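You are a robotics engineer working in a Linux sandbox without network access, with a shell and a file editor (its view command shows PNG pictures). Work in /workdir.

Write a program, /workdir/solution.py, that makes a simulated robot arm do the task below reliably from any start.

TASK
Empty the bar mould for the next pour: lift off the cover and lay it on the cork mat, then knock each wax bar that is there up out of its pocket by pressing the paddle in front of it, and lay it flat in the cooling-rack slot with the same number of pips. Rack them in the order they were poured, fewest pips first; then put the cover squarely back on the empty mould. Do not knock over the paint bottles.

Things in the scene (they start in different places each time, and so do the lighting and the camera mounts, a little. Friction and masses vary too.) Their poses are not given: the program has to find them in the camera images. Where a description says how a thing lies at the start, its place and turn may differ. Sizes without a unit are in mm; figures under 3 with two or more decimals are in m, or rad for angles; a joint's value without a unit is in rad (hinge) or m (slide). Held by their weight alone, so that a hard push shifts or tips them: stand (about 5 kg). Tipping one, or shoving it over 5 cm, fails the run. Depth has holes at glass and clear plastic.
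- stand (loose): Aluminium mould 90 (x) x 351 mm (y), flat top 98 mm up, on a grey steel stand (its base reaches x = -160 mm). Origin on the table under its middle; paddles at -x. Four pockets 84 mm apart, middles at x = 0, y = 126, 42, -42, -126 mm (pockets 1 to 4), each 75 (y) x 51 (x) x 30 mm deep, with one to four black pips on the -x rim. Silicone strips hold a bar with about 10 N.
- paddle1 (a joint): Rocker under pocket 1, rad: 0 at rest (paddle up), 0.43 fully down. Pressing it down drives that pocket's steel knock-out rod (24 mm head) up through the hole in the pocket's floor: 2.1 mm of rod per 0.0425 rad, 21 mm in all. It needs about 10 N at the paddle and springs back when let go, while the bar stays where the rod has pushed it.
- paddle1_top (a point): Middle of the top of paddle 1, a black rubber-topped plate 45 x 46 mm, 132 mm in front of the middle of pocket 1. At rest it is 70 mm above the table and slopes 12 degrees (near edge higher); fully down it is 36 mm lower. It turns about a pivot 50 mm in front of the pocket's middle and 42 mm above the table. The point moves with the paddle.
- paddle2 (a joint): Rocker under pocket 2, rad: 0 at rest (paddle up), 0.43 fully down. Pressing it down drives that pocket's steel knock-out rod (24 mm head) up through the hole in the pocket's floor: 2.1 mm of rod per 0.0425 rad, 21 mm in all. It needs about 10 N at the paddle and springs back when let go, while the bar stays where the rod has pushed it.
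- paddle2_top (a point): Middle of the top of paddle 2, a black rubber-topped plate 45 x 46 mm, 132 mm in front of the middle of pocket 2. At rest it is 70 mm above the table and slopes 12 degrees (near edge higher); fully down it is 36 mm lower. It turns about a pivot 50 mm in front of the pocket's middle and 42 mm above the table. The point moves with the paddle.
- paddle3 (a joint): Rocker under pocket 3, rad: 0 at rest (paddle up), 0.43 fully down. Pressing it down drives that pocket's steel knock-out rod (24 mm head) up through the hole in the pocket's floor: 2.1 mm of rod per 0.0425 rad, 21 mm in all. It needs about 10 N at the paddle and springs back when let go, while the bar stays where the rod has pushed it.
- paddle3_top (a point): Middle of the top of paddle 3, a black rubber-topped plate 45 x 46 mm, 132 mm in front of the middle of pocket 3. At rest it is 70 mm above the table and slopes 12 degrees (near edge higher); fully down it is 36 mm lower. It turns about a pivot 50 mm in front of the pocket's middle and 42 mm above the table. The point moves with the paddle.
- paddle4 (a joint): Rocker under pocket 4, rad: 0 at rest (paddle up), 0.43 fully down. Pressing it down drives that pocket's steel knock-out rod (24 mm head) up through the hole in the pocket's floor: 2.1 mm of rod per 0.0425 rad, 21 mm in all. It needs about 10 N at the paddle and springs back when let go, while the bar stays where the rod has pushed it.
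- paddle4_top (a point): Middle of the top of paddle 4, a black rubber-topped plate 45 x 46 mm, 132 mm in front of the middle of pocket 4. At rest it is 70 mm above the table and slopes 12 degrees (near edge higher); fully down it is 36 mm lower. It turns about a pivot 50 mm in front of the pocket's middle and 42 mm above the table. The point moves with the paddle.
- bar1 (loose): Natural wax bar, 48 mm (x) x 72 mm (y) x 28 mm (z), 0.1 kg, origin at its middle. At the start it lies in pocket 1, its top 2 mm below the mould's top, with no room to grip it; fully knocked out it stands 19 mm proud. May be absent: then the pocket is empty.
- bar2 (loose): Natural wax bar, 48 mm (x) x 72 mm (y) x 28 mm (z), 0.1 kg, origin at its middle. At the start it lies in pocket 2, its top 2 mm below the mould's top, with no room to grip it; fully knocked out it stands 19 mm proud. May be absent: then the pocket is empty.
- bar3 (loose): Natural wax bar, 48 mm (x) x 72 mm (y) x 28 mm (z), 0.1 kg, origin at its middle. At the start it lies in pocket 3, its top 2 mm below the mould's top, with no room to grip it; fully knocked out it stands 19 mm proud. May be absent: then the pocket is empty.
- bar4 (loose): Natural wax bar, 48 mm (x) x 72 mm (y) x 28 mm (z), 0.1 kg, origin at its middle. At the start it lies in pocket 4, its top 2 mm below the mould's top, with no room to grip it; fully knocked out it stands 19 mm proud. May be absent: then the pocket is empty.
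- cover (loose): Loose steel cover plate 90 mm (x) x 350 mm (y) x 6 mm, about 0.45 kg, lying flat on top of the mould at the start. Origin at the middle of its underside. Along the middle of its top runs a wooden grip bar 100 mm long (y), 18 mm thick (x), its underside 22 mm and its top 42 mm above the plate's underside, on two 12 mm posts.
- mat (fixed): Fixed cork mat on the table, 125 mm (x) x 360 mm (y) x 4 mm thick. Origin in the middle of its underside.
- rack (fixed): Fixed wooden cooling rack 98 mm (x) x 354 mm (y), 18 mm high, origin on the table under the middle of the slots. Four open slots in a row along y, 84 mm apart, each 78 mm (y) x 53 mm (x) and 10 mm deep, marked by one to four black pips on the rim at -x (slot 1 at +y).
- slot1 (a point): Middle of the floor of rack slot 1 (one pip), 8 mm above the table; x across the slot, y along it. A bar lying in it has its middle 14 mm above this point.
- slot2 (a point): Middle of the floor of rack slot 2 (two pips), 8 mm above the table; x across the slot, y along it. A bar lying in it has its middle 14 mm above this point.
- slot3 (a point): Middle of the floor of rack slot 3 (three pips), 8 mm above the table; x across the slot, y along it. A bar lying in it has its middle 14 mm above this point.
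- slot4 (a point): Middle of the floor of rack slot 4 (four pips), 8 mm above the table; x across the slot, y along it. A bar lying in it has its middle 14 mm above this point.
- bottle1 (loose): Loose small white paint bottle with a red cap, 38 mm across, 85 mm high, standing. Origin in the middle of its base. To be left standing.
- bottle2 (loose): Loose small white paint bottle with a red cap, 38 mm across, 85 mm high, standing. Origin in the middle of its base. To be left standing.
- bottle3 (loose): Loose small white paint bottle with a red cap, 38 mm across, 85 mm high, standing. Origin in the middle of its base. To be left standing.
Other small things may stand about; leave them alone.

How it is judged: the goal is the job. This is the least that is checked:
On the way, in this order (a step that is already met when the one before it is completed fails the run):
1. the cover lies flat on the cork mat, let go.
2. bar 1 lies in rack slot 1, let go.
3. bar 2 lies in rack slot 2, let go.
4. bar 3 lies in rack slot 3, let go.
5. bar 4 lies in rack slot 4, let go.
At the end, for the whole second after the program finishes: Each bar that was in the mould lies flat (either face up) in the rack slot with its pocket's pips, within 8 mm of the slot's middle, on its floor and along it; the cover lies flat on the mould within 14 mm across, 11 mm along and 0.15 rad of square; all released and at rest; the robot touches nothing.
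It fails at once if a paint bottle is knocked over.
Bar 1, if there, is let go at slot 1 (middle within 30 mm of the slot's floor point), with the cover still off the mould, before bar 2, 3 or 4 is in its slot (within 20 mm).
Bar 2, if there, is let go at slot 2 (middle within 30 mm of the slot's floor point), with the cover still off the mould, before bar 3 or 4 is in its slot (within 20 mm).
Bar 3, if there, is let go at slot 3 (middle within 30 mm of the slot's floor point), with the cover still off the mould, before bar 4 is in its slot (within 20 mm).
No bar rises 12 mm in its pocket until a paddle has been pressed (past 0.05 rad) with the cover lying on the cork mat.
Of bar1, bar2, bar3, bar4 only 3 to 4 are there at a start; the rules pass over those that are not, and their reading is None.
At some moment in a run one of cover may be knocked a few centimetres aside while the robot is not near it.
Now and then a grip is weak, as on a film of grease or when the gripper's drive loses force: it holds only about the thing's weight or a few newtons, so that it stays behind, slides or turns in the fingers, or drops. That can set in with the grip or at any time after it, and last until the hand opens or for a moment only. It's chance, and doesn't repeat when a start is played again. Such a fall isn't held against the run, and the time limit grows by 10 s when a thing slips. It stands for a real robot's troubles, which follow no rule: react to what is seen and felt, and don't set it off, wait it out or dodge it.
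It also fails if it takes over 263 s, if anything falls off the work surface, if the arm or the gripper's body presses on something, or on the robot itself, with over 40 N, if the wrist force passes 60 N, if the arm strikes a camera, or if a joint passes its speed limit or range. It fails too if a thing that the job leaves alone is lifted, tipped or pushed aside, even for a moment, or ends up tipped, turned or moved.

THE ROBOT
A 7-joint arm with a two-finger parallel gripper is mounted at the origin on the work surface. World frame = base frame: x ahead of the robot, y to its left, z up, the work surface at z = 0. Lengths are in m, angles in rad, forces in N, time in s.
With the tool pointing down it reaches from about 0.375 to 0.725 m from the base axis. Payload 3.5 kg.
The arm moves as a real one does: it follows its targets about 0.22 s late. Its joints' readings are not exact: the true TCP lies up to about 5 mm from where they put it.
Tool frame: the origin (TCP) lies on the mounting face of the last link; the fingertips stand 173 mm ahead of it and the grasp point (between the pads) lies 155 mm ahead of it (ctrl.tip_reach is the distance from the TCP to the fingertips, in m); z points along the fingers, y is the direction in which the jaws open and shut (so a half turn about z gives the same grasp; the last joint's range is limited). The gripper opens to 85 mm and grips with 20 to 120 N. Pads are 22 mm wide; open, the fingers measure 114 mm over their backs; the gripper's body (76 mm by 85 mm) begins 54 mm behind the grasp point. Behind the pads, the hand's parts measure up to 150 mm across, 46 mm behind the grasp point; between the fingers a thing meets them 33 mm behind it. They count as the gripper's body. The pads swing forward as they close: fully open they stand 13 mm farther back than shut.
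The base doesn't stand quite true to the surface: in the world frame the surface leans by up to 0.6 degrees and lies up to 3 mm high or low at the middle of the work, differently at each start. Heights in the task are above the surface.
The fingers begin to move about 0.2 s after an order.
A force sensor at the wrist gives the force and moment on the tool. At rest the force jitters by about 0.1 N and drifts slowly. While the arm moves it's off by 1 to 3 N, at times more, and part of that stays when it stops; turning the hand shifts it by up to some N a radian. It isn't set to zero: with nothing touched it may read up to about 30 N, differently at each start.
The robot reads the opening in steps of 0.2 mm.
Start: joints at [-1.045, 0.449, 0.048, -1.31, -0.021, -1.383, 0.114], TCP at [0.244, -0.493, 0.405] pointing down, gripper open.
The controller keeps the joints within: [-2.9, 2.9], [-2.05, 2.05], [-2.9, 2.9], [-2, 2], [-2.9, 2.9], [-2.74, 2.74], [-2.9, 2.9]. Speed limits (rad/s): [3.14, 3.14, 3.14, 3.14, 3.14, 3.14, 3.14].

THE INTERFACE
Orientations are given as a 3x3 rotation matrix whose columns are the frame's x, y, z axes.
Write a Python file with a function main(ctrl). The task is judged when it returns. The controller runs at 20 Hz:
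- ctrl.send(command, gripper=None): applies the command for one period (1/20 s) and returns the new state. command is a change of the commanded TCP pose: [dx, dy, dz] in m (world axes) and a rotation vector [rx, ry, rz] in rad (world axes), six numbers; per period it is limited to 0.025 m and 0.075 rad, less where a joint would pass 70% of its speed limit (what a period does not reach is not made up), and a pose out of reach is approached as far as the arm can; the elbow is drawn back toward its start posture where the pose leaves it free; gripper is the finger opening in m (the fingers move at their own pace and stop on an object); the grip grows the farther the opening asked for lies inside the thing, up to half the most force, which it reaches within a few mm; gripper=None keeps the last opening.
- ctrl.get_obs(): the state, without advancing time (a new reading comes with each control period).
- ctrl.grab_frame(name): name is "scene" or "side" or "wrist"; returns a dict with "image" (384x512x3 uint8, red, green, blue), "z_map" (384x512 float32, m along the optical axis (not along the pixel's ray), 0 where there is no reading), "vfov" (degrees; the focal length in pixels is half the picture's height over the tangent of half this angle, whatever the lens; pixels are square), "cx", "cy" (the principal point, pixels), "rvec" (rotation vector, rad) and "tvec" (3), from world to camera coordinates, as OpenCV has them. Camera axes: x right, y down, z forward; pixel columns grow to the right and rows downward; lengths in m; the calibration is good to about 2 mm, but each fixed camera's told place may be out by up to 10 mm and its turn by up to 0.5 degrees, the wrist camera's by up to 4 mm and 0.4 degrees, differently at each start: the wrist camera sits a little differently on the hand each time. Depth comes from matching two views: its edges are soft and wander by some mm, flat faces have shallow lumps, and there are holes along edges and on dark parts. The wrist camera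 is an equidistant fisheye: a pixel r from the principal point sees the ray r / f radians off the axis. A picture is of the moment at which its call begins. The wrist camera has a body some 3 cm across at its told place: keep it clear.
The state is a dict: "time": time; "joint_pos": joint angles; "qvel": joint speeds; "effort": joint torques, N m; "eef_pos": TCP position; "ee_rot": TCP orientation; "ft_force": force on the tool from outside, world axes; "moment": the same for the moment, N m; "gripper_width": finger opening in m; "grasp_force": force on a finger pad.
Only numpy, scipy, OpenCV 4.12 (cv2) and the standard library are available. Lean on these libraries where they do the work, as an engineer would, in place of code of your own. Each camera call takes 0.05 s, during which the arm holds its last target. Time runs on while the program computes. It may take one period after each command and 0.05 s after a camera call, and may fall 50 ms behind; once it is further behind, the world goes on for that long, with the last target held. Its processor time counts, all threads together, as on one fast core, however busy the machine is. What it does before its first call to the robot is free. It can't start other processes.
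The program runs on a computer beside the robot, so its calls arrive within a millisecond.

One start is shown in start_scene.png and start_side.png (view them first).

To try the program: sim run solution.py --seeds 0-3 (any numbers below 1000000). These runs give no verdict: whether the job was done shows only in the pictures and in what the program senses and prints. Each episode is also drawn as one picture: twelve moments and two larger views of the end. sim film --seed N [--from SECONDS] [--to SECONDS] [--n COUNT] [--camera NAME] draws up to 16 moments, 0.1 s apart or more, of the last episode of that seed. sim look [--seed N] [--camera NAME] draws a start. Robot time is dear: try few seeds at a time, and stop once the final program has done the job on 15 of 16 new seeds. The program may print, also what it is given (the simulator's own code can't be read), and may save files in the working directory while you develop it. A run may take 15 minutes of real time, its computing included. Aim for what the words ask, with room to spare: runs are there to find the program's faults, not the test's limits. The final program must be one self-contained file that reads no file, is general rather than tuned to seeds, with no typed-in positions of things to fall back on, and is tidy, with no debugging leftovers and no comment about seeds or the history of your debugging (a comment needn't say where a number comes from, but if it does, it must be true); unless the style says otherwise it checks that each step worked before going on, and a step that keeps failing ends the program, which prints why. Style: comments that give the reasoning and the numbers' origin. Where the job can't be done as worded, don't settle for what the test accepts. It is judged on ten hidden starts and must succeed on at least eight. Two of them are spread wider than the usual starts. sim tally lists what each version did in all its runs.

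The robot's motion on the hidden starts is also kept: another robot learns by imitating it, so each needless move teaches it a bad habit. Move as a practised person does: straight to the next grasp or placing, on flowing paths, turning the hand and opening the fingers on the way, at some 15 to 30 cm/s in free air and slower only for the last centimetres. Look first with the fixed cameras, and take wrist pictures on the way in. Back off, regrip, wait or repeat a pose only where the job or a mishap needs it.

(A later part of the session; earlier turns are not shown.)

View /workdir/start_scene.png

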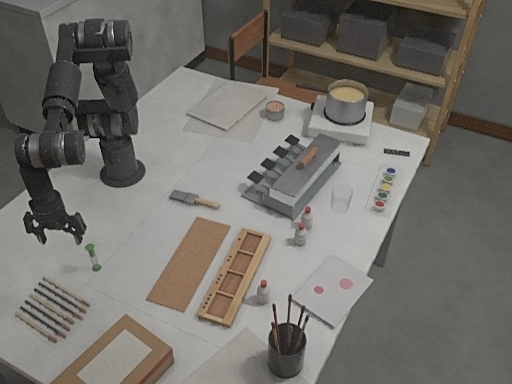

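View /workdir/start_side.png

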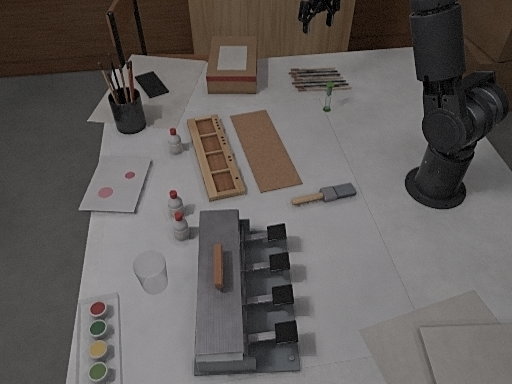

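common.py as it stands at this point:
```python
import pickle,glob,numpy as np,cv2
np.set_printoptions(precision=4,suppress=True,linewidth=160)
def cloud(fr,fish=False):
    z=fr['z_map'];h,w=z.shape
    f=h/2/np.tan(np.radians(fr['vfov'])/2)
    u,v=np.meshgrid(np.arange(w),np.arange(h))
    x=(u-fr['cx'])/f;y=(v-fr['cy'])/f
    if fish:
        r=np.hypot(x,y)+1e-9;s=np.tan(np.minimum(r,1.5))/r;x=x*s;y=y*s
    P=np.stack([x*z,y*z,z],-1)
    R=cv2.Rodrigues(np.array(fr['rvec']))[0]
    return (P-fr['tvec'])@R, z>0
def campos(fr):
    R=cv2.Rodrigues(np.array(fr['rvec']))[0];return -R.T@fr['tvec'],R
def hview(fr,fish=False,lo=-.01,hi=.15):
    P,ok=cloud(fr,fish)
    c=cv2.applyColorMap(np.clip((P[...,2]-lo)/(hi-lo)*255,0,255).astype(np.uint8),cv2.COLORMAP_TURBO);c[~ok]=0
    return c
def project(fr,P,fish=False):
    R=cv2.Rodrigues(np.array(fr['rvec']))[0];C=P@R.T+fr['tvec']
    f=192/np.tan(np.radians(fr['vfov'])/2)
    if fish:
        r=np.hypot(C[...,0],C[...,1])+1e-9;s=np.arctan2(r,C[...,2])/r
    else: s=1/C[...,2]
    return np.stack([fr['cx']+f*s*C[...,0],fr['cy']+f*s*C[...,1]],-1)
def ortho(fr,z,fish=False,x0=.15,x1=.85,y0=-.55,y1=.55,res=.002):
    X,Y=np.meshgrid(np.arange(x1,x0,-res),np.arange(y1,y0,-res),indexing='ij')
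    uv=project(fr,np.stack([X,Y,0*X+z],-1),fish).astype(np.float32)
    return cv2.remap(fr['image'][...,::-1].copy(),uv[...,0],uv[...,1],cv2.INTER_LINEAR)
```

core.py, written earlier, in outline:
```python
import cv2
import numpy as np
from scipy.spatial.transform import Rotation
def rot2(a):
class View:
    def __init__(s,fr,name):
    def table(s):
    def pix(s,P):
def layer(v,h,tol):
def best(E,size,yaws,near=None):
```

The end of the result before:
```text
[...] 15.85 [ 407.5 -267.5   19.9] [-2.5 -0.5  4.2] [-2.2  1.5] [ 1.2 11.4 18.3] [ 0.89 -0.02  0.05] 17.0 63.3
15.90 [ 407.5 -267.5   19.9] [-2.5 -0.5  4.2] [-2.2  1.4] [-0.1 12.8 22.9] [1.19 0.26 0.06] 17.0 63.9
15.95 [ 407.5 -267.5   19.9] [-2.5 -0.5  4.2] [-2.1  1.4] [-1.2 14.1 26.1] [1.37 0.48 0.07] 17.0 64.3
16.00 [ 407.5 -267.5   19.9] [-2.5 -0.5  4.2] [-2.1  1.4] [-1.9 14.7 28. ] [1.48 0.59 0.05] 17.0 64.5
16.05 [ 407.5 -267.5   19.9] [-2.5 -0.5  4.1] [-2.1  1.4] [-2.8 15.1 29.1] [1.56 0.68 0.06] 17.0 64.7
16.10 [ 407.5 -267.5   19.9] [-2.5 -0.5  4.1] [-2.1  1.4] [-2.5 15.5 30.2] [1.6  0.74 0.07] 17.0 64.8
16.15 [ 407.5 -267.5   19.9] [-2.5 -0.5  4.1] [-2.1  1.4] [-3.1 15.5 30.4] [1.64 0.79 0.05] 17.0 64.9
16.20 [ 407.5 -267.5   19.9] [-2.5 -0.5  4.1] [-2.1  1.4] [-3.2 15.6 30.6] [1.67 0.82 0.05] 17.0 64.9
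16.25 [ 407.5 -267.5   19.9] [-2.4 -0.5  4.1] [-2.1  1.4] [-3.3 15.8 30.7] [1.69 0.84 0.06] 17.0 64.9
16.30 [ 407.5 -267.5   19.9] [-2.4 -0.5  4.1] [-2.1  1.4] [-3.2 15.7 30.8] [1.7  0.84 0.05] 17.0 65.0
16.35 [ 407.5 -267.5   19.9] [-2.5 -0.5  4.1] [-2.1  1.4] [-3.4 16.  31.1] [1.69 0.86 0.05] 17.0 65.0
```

```bash
cd /workdir; cat > an1.py <<'E'
from common import *
from core import *
def loc(v,p,z,hx=.07,hy=.2,res=.0005):
    x,y=np.meshgrid(np.arange(hx,-hx,-res),np.arange(-hy,hy,res))
    W=np.dstack([x,y])@rot2(p[2]).T+p[:2];uv=v.pix(np.dstack([W,0*x+z]))
    im=cv2.remap(v.img,uv,None,cv2.INTER_LINEAR)[...,::-1]
    H=cv2.remap(np.where(v.ok,v.P[...,2],np.nan).astype(np.float32),uv,None,cv2.INTER_NEAREST,borderValue=np.nan)
    c=cv2.applyColorMap(np.clip(np.nan_to_num((H-z+.02)/.04*255),0,255).astype(np.uint8),cv2.COLORMAP_TURBO)
    w=cv2.applyColorMap(np.clip(cv2.remap(v.warm,uv,None,cv2.INTER_LINEAR)*600+30,0,255).astype(np.uint8),cv2.COLORMAP_TURBO)
    return np.hstack([im,c,w])
if __name__=='__main__':
  rows=[]
  for k in ('6000','6195'):
    log,pics,o=pickle.load(open(f'data/e_{k}.pkl','rb'))
    V={}
    for tag,n,fr,ob in pics:
        if n!='wrist':continue
        v=View(fr,n);v.table();V[tag]=v
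        R=ob['ee_rot'];
        print(tag,v.k,'ztab@mould %.4f rack %.4f'%(v.k@[*o['mould'][:2],1],v.k@[*o['rack'][:2],1]),R.T@(v.eye-ob['eef_pos']))
    v=V['rack0.12'];a=loc(v,o['rack'],v.k@[*o['rack'][:2],1]+.018)
    v=V['pocket1'];b=loc(v,o['mould'],v.k@[*o['mould'][:2],1]+.098)
    rows.append(np.hstack([a,b]))
  cv2.imwrite('m.png',np.vstack(rows))
E
python3 an1.py
```

View /workdir/m.png

```text
start [-0.0008  0.0016  0.0087] ztab@mould 0.0080 rack 0.0087 [0.0695 0.0024 0.0311]
in1 [0.0013 0.0035 0.0068] ztab@mould 0.0071 rack 0.0085 [0.0695 0.0024 0.0311]
in2 [0.0017 0.0042 0.0062] ztab@mould 0.0066 rack 0.0082 [0.0695 0.0024 0.0311]
in3 [0.0012 0.0024 0.0052] ztab@mould 0.0056 rack 0.0065 [0.0695 0.0024 0.0311]
above [0.0012 0.0025 0.0051] ztab@mould 0.0055 rack 0.0065 [0.0695 0.0024 0.0311]
above2 [0.0013 0.0033 0.0051] ztab@mould 0.0054 rack 0.0067 [0.0695 0.0024 0.0311]
above3 [0.001  0.0033 0.0051] ztab@mould 0.0052 rack 0.0065 [0.0695 0.0024 0.0311]
at [ 0.0004 -0.0009  0.0049] ztab@mould 0.0053 rack 0.0049 [0.0695 0.0024 0.0311]
grip [ 0.0005 -0.0018  0.0047] ztab@mould 0.0053 rack 0.0045 [0.0695 0.0024 0.0311]
carry [0.0004 0.0071 0.0045] ztab@mould 0.0037 rack 0.0066 [0.0695 0.0024 0.0311]
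carry2 [0.0001 0.0065 0.0042] ztab@mould 0.0033 rack 0.0059 [0.0695 0.0024 0.0311]
carry3 [-0.0003  0.0072  0.0041] ztab@mould 0.0028 rack 0.0058 [0.0695 0.0024 0.0311]
overmat [0.0091 0.007  0.0009] ztab@mould 0.0054 rack 0.0079 [0.0695 0.0024 0.0311]
cover on mat [0.002  0.0088 0.0035] ztab@mould 0.0034 rack 0.0069 [0.0695 0.0024 0.0311]
rack0.12 [-0.0083  0.0035  0.0098] ztab@mould 0.0042 rack 0.0060 [0.0695 0.0024 0.0311]
rack0.06 [-0.0231  0.0019  0.0202] ztab@mould 0.0057 rack 0.0076 [0.0695 0.0024 0.0311]
paddle1 [0.0042 0.001  0.004 ] ztab@mould 0.0065 rack 0.0067 [0.0695 0.0024 0.0311]
paddle1b [ 0.0228  0.0039 -0.0018] ztab@mould 0.0117 rack 0.0122 [0.0695 0.0024 0.0311]
pocket1 [0.0012 0.002  0.0045] ztab@mould 0.0050 rack 0.0057 [0.0695 0.0024 0.0311]
pocket4 [0.0012 0.0025 0.0051] ztab@mould 0.0055 rack 0.0064 [0.0695 0.0024 0.0311]
start [0.0147 0.0117 0.0057] ztab@mould 0.0166 rack 0.0108 [0.0695 0.0024 0.0311]
in1 [0.0131 0.0084 0.0001] ztab@mould 0.0094 rack 0.0051 [0.0695 0.0024 0.0311]
in2 [ 0.0138  0.0112 -0.0013] ztab@mould 0.0089 rack 0.0034 [0.0695 0.0024 0.0311]
in3 [ 0.013   0.0103 -0.0015] ztab@mould 0.0080 rack 0.0029 [0.0695 0.0024 0.0311]
above [ 0.0132  0.0101 -0.0017] ztab@mould 0.0080 rack 0.0030 [0.0695 0.0024 0.0311]
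above2 [ 0.013   0.0102 -0.0015] ztab@mould 0.0080 rack 0.0030 [0.0695 0.0024 0.0311]
above3 [ 0.0133  0.0092 -0.0015] ztab@mould 0.0081 rack 0.0035 [0.0695 0.0024 0.0311]
at [0.0116 0.0066 0.0003] ztab@mould 0.0084 rack 0.0050 [0.0695 0.0024 0.0311]
grip [ 0.0128  0.0088 -0.001 ] ztab@mould 0.0081 rack 0.0037 [0.0695 0.0024 0.0311]
carry [0.0132 0.007  0.0005] ztab@mould 0.0097 rack 0.0060 [0.0695 0.0024 0.0311]
carry2 [0.0138 0.0066 0.0006] ztab@mould 0.0100 rack 0.0065 [0.0695 0.0024 0.0311]
carry3 [0.0138 0.0059 0.0009] ztab@mould 0.0102 rack 0.0070 [0.0695 0.0024 0.0311]
overmat [ 0.0281  0.002  -0.0042] ztab@mould 0.0131 rack 0.0109 [0.0695 0.0024 0.0311]
cover on mat [0.0166 0.0059 0.0007] ztab@mould 0.0118 rack 0.0085 [0.0695 0.0024 0.0311]
rack0.12 [0.0091 0.0001 0.0016] ztab@mould 0.0071 rack 0.0067 [0.0695 0.0024 0.0311]
rack0.06 [-0.0111  0.002   0.0161] ztab@mould 0.0097 rack 0.0094 [0.0695 0.0024 0.0311]
paddle1 [ 0.0144  0.0084 -0.0005] ztab@mould 0.0096 rack 0.0053 [0.0695 0.0024 0.0311]
paddle1b [ 0.0352  0.0071 -0.0069] ztab@mould 0.0155 rack 0.0108 [0.0695 0.0024 0.0311]
pocket1 [ 0.0119  0.0092 -0.0011] ztab@mould 0.0077 rack 0.0031 [0.0695 0.0024 0.0311]
pocket4 [ 0.0132  0.0087 -0.0009] ztab@mould 0.0085 rack 0.0041 [0.0695 0.0024 0.0311]
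```

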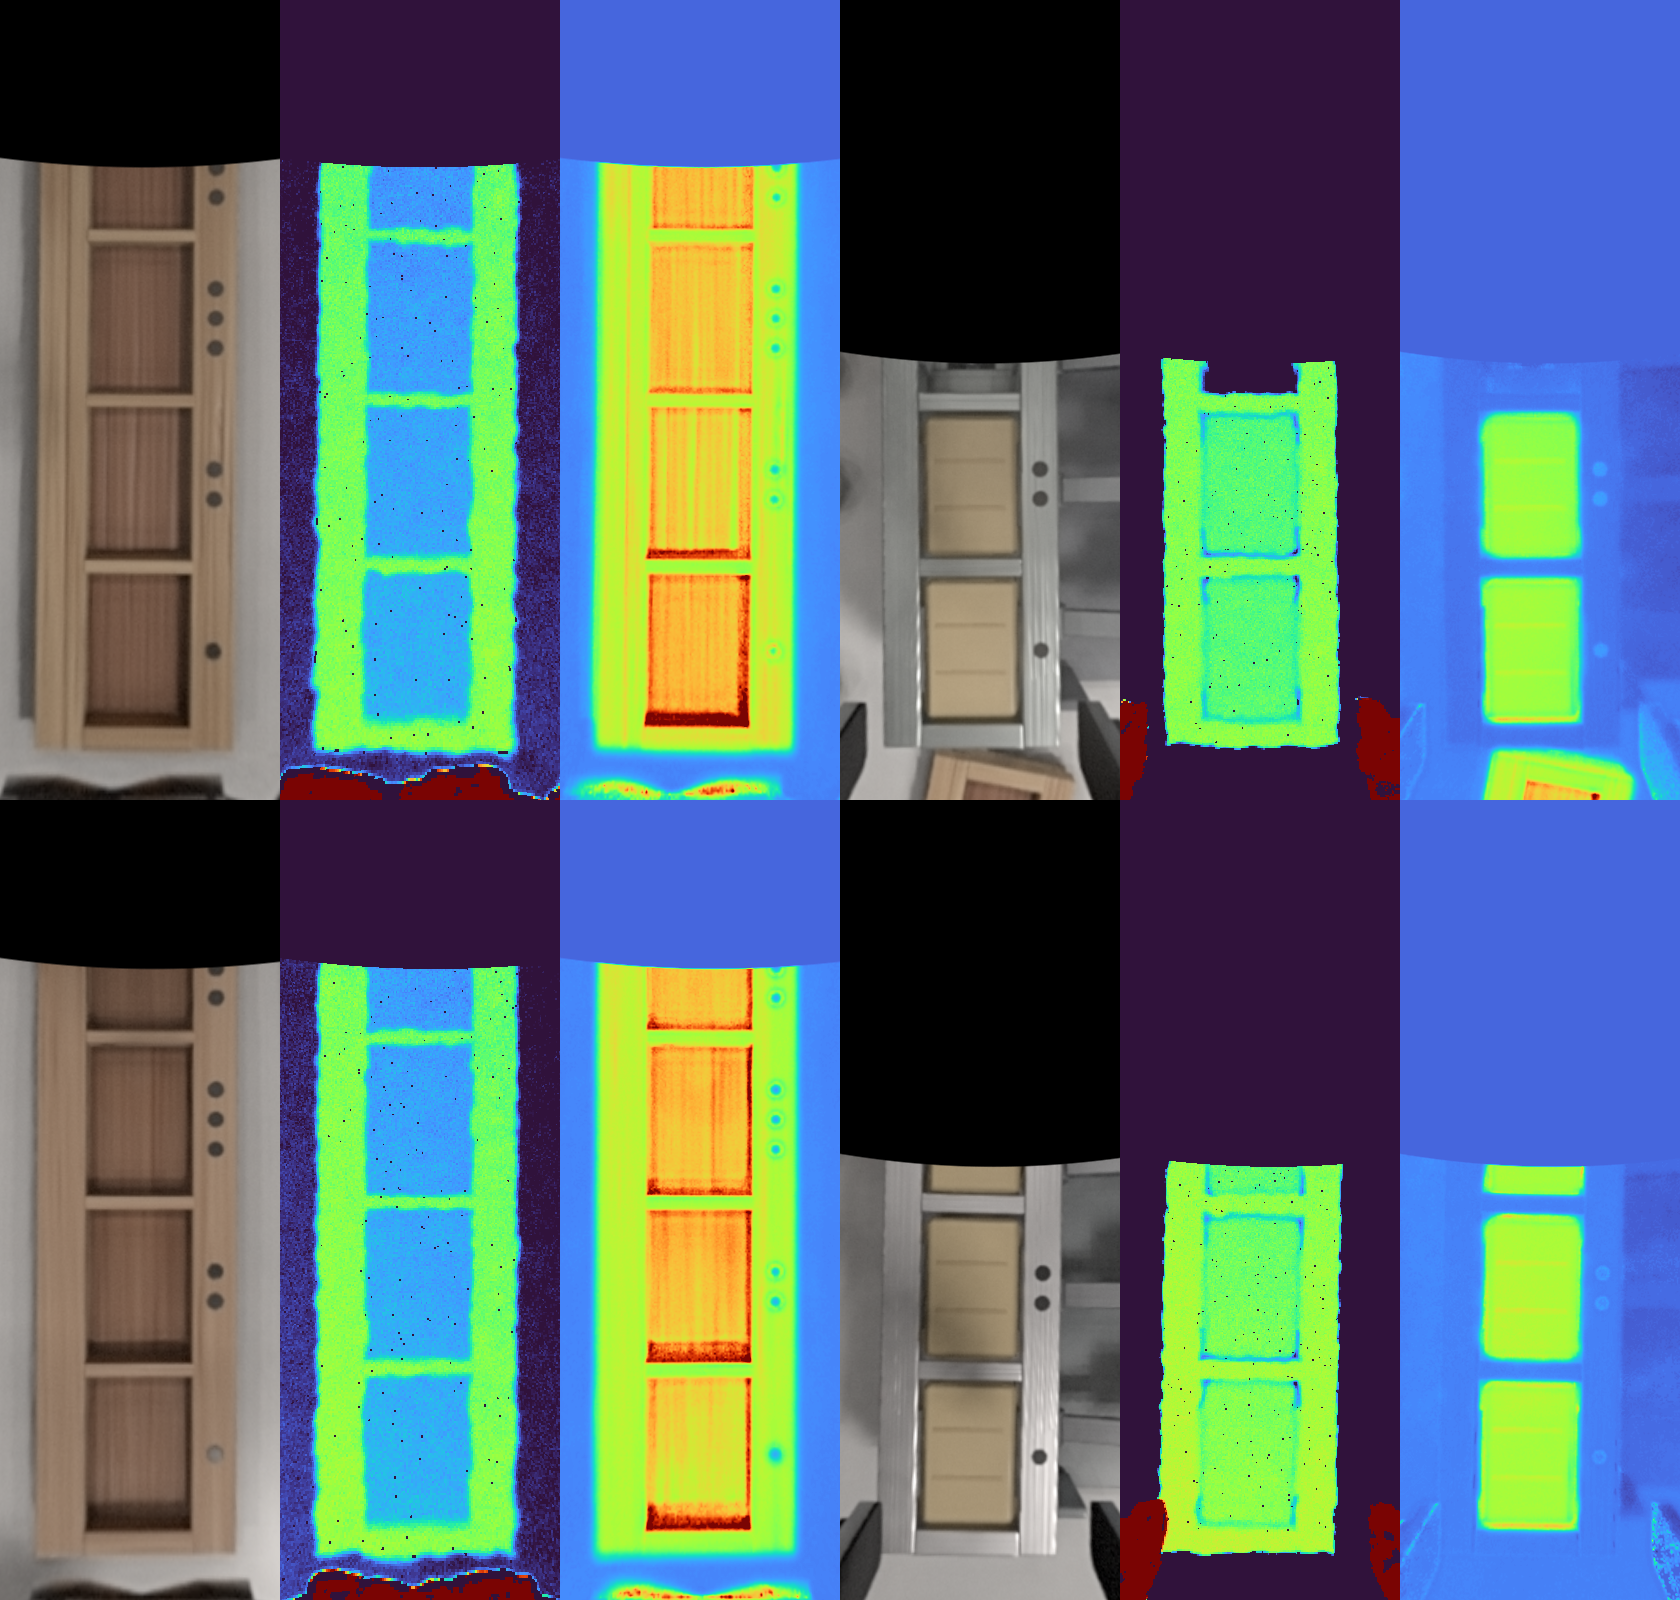

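```bash
cd /workdir; cat > an2.py <<'E'
from common import *
from core import *
from scipy.optimize import least_squares
import time
def box(p,sx,sy): return np.maximum(abs(p[:,0])-sx/2,abs(p[:,1])-sy/2)
def tray(p,outer,cell):
    q=p.copy();q[:,1]-=(np.clip(np.floor(p[:,1]/.084),-2,1)+.5)*.084
    return np.maximum(box(p,*outer),-box(q,*cell))
SH={'rack':(lambda p:tray(p,(.098,.354),(.053,.078)),.018,(.098,.354)),'mould':(lambda p:box(p,.09,.351),.098,(.09,.351)),'cover':(lambda p:box(p,.09,.35),.104,(.09,.35))}
def fit(v,name,p,z):
    sdf,h,size=SH[name]
    P=v.P[::2,::2][v.ok[::2,::2]].astype(float)
    l=(P[:,:2]-p[:2])@rot2(p[2]);k=(box(l,*size)<0)&(abs(P[:,2]-z)<.007)
    if k.sum()<200:return
    Q=P[k];A=np.c_[Q[:,:2]-p[:2],np.ones(len(Q))];c=np.array([0,0,np.percentile(Q[:,2],70)])
    for tol in(.003,.002,.0012):
        m=abs(A@c-Q[:,2])<tol;c=np.linalg.lstsq(A[m],Q[m,2],rcond=None)[0]
    H=P[:,2]-(P[:,:2]-p[:2])@c[:2]-c[2];k=H<.004;P=P[k];H=H[k]
    low=H<-.004;he=v.eye[2]-c[2]
    xy=np.where(low[:,None],v.eye[:2]+(P[:,:2]-v.eye[:2])*((he+.002)/(he-H))[:,None],P[:,:2]);lab=np.where(low,1.,-1.)
    x=np.r_[p,1,0]
    for s in(.006,.0015):
        f=lambda x,xy:sdf((v.eye[:2]+(xy-v.eye[:2])*x[3]-x[:2])@rot2(x[2]))+x[4]
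        k=abs(f(x,xy))<4*s;a,b=xy[k],lab[k]
        x=least_squares(lambda x:np.r_[np.tanh(f(x,a)/s)-b,(x[3]-1)*20,x[4]*500],x,x_scale=[.001,.001,.01,.01,.001],max_nfev=12,ftol=1e-4).x
    return x,c,he,k.sum()
if __name__=='__main__':
  for k in ('6000','6195'):
    log,pics,o=pickle.load(open(f'data/e_{k}.pkl','rb'))
    for name,tags in(('rack',('carry2','carry3','overmat','cover on mat','rack0.12','rack0.06')),('cover',('in1','in2','in3','above','above2','above3','at')),('mould',('paddle1','paddle1b','pocket1','pocket4'))):
      for tag,n,fr,ob in pics:
        if tag in tags:
            v=View(fr,n);t=time.time();r=fit(v,name,o['mould' if name=='cover' else name],SH[name][1]+.006)
            if r:print(name,'%-12s'%tag,(r[0]*1000).round(1),(r[1]*1000).round(1),round(r[2],3),r[3],round(time.time()-t,3))
  t=[]
  for f in sorted(glob.glob('data/s_*')):
    d=pickle.load(open(f,'rb'));v=View(d['wrist'],'wrist');ob=d['obs']
    T=(v.P[v.ok]-ob['eef_pos'])@ob['ee_rot']*1000;T=T[(T[:,2]<180)&(T[:,2]>115)]
    im=np.zeros((280,760,3),np.uint8)
    for p in T:
        cv2.circle(im,(int(p[1]*4+280),int((180-p[2])*4)),0,(255,255,255));cv2.circle(im,(int(p[0]*4+660),int((180-p[2])*4)),0,(0,255,255) if p[1]>0 else (255,255,0))
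    t.append(im)
  cv2.imwrite('m.png',np.vstack([np.hstack(t[i:i+2]) for i in range(0,8,2)]))
  cv2.imwrite('m2.png',np.vstack([cv2.resize(pickle.load(open(f,'rb'))['wrist']['image'][230:310,90:420,::-1],None,fx=4,fy=4,interpolation=cv2.INTER_CUBIC) for f in sorted(glob.glob('data/s_*'))[:4]]))
E
python3 an2.py
```

View /workdir/m.png

View /workdir/m2.png

```text
rack carry2       [ 568.8  258.   -38.4 1004.1   -0.4] [-4.4  7.3 23.1] 0.285 2213 0.042
rack carry3       [ 568.4  257.9  -40.  1004.8   -0.7] [-2.8  6.5 22.8] 0.285 2931 0.042
rack overmat      [ 568.1  257.1  -42.2 1009.1   -1. ] [-3.5  6.8 22.2] 0.165 2849 0.048
rack cover on mat [ 568.1  258.2  -39.3 1003.5   -0.7] [-3.7  7.5 22.8] 0.28 2863 0.058
rack rack0.12     [ 568.8  257.6  -38.6 1003.2   -0.3] [-1.5  6.6 21.9] 0.242 5297 0.062
rack rack0.06     [568.5 257.6 -39.3 999.4  -0.3] [-1.5  6.7 21.6] 0.183 6967 0.079
cover in1          [ 623.1 -149.6  150.5 1023.8   -0.3] [  2.2   1.6 109.4] 0.272 882 0.028
cover in2          [ 625.  -150.5  141.2 1048.7   -1.1] [  2.1   1.8 108.8] 0.275 1398 0.042
cover in3          [ 622.3 -152.5  145.   998.6    1.8] [  2.    2.  108.4] 0.276 1852 0.043
cover above        [ 622.3 -152.   143.7 1006.8    1.4] [  1.4   2.  108.3] 0.276 1860 0.049
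cover above2       [ 620.2 -134.3  145.  1071.5   -1.7] [  1.3   2.  108. ] 0.216 1680 0.05
cover above3       [ 620.4 -136.6  142.4 1065.    -1.4] [  1.2   2.3 108. ] 0.216 1373 0.048
cover at           [ 617.6 -120.9  142.4 1063.5   -1.7] [  1.    2.5 107.7] 0.154 1720 0.069
mould paddle1      [ 625.5 -145.1  155.7 1050.6   -1.8] [ -6.2  -1.9 101.6] 0.222 1188 0.044
mould paddle1b     [ 625.3 -149.8  156.3 1026.7   -4.1] [-34.3  -1.1 100.2] 0.144 1354 0.04
mould pocket1      [ 620.5 -144.9  157.5 1054.6   -1.3] [ -6.6   0.  100.6] 0.203 1656 0.037
mould pocket4      [ 621.5 -146.6  154.9 1069.3   -1.8] [ -8.4   6.8 102.2] 0.202 1427 0.037
rack carry2       [ 558.9 -266.5   76.9 1002.1   -0.5] [14.8  6.9 23.9] 0.287 2575 0.056
rack carry3       [ 557.9 -266.9   75.7  996.1   -0.5] [11.9  6.1 24.3] 0.286 3285 0.048
rack overmat      [ 556.9 -267.3   74.7  998.1   -1. ] [ 9.2  6.  24.4] 0.165 4048 0.067
rack cover on mat [ 557.7 -266.9   74.6  993.7   -0.7] [12.   6.3 24.4] 0.277 3181 0.051
rack rack0.12     [ 558.6 -266.4   75.4  999.2   -0.3] [12.8  6.3 22.9] 0.24 5428 0.115
rack rack0.06     [ 558.  -266.5   76.4  993.1   -0.4] [12.4  6.9 23. ] 0.18 7226 0.088
cover in1          [ 609.4  173.9 -172.  1038.8   -0.1] [ 15.3  10.3 112.8] 0.269 775 0.029
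cover in2          [ 607.5  171.8 -168.4 1051.5   -0.3] [ 13.7  10.  112. ] 0.272 1251 0.035
cover in3          [ 606.4  172.  -169.9 1015.3    0.6] [ 14.1   9.5 111.4] 0.273 1898 0.044
cover above        [ 606.1  171.  -169.4  997.8    1.3] [ 14.1   9.4 111.4] 0.271 1933 0.046
cover above2       [ 599.4  132.5 -171.  1051.    -1.1] [ 13.1   9.6 111.4] 0.211 1657 0.048
cover above3       [ 599.3  126.9 -169.2 1069.7   -1.8] [ 13.1   9.  111.4] 0.211 1445 0.039
cover at           [ 589.3   69.8 -164.9 1073.6   -2.3] [ 13.1   9.4 111.4] 0.152 1781 0.054
mould paddle1      [ 609.7  171.8 -181.3 1023.4   -1.6] [ -0.6  11.8 104.7] 0.218 1194 0.033
mould paddle1b     [ 611.7  172.  -180.1 1035.7   -3.6] [-29.1  20.1 104. ] 0.139 1351 0.034
mould pocket1      [ 607.6  174.7 -176.9 1045.9   -1.2] [  7.    9.5 104. ] 0.199 1622 0.039
mould pocket4      [ 608.7  172.7 -183.  1060.3   -1.5] [ 11.7   1.3 104.2] 0.198 1422 0.032
```

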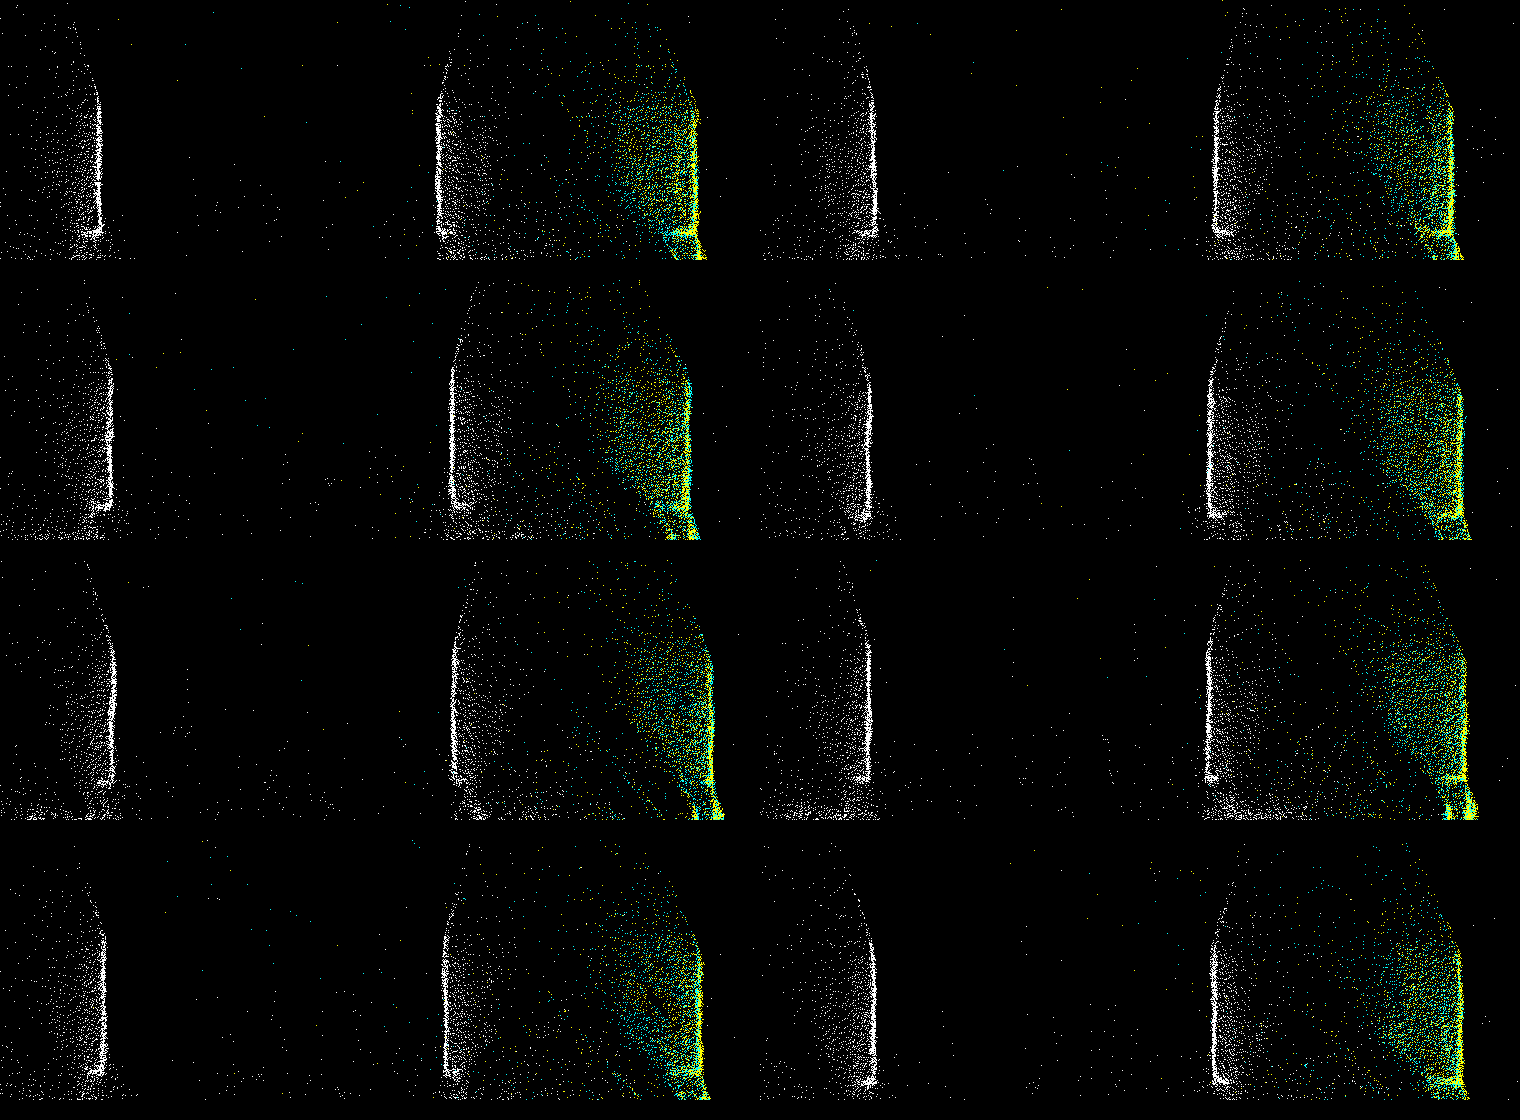

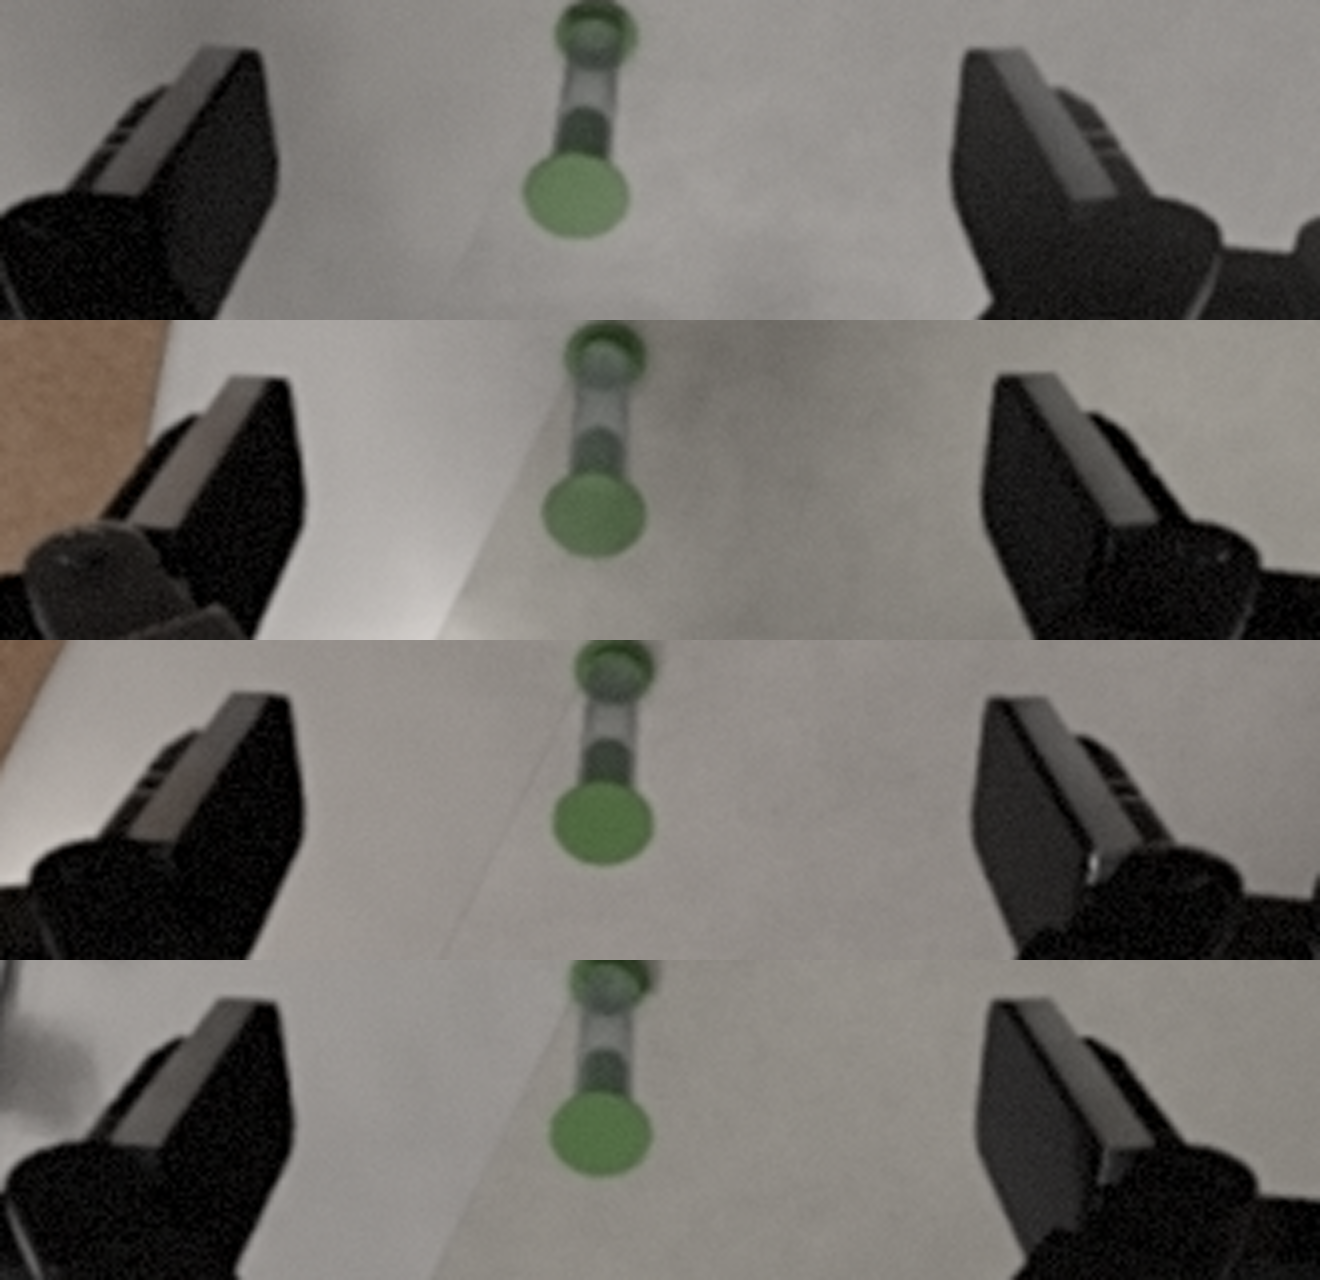

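```bash
cd /workdir; cat > an3.py <<'E'
from common import *
from core import *
from scipy.optimize import least_squares
from scipy.signal import lfilter
L=[pickle.load(open(f'data/e_{k}.pkl','rb'))[0] for k in('6000','6195')]
log=L[0];t=np.array([o['time'] for c,o in log]);C=np.array([c[:3] for c,o in log]);A=np.array([o['eef_pos']+o['ee_rot'][:,2]*.1734 for c,o in log])
tt=np.arange(t[0]-.05,t[-1],.005);U=C[np.clip(np.searchsorted(t-.05,tt+1e-6,'right')-1,0,None)]
def model(x):
    y=U-U[0]
    for tau in x[:2]:
        a=np.exp(-.005/max(tau,1e-4));y=lfilter([1-a],[1,-a],y,axis=0)
    return np.stack([np.interp(t-x[2],tt,y[:,i]) for i in range(3)],1)+U[0]+x[3:6]-A
r=least_squares(lambda x:model(x).ravel(),[.1,.05,.05,0,0,0],loss='soft_l1',f_scale=.001);print(r.x,model(r.x).std(0),abs(model(r.x)).max(0))
Q=np.array([o['joint_pos'] for l in L for c,o in l]);P=np.array([o['eef_pos'] for l in L for c,o in l]);Y=np.array([c[3] for l in L for c,o in l])
for i in range(0,len(Q),70):print(Q[i],P[i],Y[i].round(2),(Q[i,6]-np.arctan2(P[i,1],P[i,0])+Y[i]).round(2))
r=np.hypot(P[:,0],P[:,1]);a=Q[:,1];b=Q[:,1]-Q[:,3]
M=np.r_[np.c_[np.sin(a),np.cos(a),np.sin(b),np.cos(b),0*a],np.c_[np.cos(a),-np.sin(a),np.cos(b),-np.sin(b),0*a+1]]
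k=np.linalg.lstsq(M,np.r_[r,P[:,2]],rcond=None);print(k[0],k[1])
for f in sorted(glob.glob('data/s_*')):
    d=pickle.load(open(f,'rb'));v=View(d['wrist'],'wrist');ob=d['obs']
    T=(v.P[v.ok]-ob['eef_pos'])@ob['ee_rot']*1000;T=T[(T[:,2]<155)&(T[:,2]>112)]
    face=T[(T[:,2]>130)&(abs(T[:,0])<5)&(abs(abs(T[:,1])-42.7)<6)];yl,yr=np.median(face[face[:,1]<0,1]),np.median(face[face[:,1]>0,1]);y=(yl+yr)/2
    T[:,1]-=y;side=T[(T[:,2]>130)&(abs(abs(T[:,1])-46)<1.5)&(T[:,0]>4)];x=np.median(side[:,0]);T[:,0]-=x-11
    led=T[(abs(abs(T[:,1])-45.5)<1.5)&(abs(T[:,0])<8)&(abs(T[:,2]-122)<7)]
    g=v.img[250:290].astype(np.float32).mean(2);g=cv2.resize(g,None,fx=8,fy=1,interpolation=cv2.INTER_LINEAR)
    row=cv2.blur(g,(1,3)).min(0);bg=(row[175*8]+row[318*8])/2;th=(bg+np.median(row[140*8:148*8]))/2
    l=np.nonzero(row[:190*8]<th)[0][-1]/8;rr=np.nonzero(row[305*8:]<th)[0][0]/8+305
    print('gap %.1f y %.2f x %.2f z %.2f n %d sd %.1f | sep %.2f mid %.2f'%(yr-yl,y,x-11,np.median(led[:,2]),len(led),led[:,2].std(),rr-l,(rr+l)/2))
E
python3 an3.py
```

```text
[ 0.1025  0.0366  0.1044 -0.001  -0.0004  0.0015] [0.0007 0.0008 0.0011] [0.0023 0.0038 0.0042]
[-1.0466  0.4489  0.0505 -1.3124 -0.0176 -1.3808  0.1143] [ 0.2445 -0.4926  0.4035] 0.46 1.68
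[-0.2376  0.6649  0.1573 -1.0832 -0.0999 -1.4047  1.3236] [ 0.6148 -0.1504  0.3584] 0.15 1.71
[-0.2181  0.7339  0.1184 -1.1488 -0.0854 -1.2697  1.3045] [ 0.6219 -0.1517  0.2921] 0.16 1.7
[ 0.632   0.3205  0.085  -1.6806 -0.0263 -1.1436  2.3497] [0.3969 0.2637 0.3393] -0.06 1.7
[ 0.714   0.5386 -0.0182 -1.8098  0.0157 -0.7964  2.3166] [0.3972 0.2648 0.1986] -0.06 1.67
[ 0.5301  0.7318  0.0694 -1.1428 -0.0475 -1.27    2.1986] [0.5647 0.2961 0.2965] -0.03 1.69
[ 0.4061  0.5298  0.0544 -1.3194 -0.0282 -1.2964  2.0031] [0.5379 0.1942 0.356 ] 0.05 1.71
[ 0.0711  0.3389 -0.0672 -1.6832  0.0238 -1.1252  1.4169] [ 0.4653 -0.0453  0.3332] 0.15 1.66
[-1.0426  0.4485  0.0505 -1.3099 -0.0215 -1.3815  0.1154] [ 0.2462 -0.4923  0.4048] 0.46 1.68
[ 0.2234  0.6023  0.2605 -1.0364 -0.1459 -1.5186  2.1811] [0.6    0.1692 0.4141] -0.16 1.75
[ 0.3005  0.7016  0.1185 -1.1979 -0.0784 -1.2463  2.2866] [0.6044 0.1748 0.2949] -0.3 1.71
[-0.0368  0.386  -0.0056 -1.5841  0.0033 -1.1715  1.5901] [ 0.494  -0.0739  0.342 ] -0.02 1.72
[-0.4328  0.5435 -0.0551 -1.765   0.0389 -0.8361  0.9483] [ 0.4053 -0.2681  0.2098] 0.12 1.65
[-0.4343  0.3753 -0.0516 -1.6294  0.0215 -1.1399  0.9627] [ 0.4054 -0.268   0.3333] 0.12 1.67
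[-0.3383  0.5909  0.0675 -1.2345 -0.0381 -1.32    1.221 ] [ 0.5521 -0.2259  0.3504] 0.08 1.69
[ 0.5856  0.5451  0.1233 -1.3054 -0.0647 -1.2928  2.4435] [0.4906 0.315  0.3509] -0.16 1.71
[ 0.4499  0.8291  0.1715 -0.8567 -0.1246 -1.4645  2.3101] [0.6196 0.2945 0.3332] -0.16 1.71
[0.4289 0.0046 0.3738 0.0227 0.1124] [0.0166]
gap 85.0 y -2.77 x -2.25 z 121.42 n 18 sd 0.6 | sep 168.50 mid 243.75
gap 85.6 y 1.11 x -3.17 z 121.82 n 33 sd 0.9 | sep 169.38 mid 250.69
gap 85.4 y 0.29 x -4.01 z 123.34 n 43 sd 0.8 | sep 167.38 mid 249.44
gap 85.2 y -0.21 x -0.97 z 121.15 n 30 sd 0.9 | sep 171.12 mid 248.81
gap 85.2 y 0.82 x 1.74 z 123.77 n 5 sd 0.5 | sep 168.75 mid 250.12
gap 85.1 y -0.34 x -0.03 z 125.29 n 8 sd 0.9 | sep 166.38 mid 248.69
gap 85.5 y -1.32 x -1.21 z 121.83 n 41 sd 1.0 | sep 169.75 mid 246.50
gap 85.2 y 1.03 x -0.93 z 119.46 n 50 sd 0.8 | sep 171.88 mid 250.69
gap 86.1 y -1.53 x -2.46 z 122.52 n 36 sd 0.9 | sep 169.00 mid 246.25
gap 85.0 y 1.26 x -0.69 z 121.25 n 18 sd 0.5 | sep 169.88 mid 251.19
gap 85.0 y -2.65 x -3.13 z 123.81 n 18 sd 0.8 | sep 165.75 mid 244.25
gap 86.2 y 0.76 x -4.68 z 124.52 n 37 sd 1.1 | sep 166.50 mid 250.62
```

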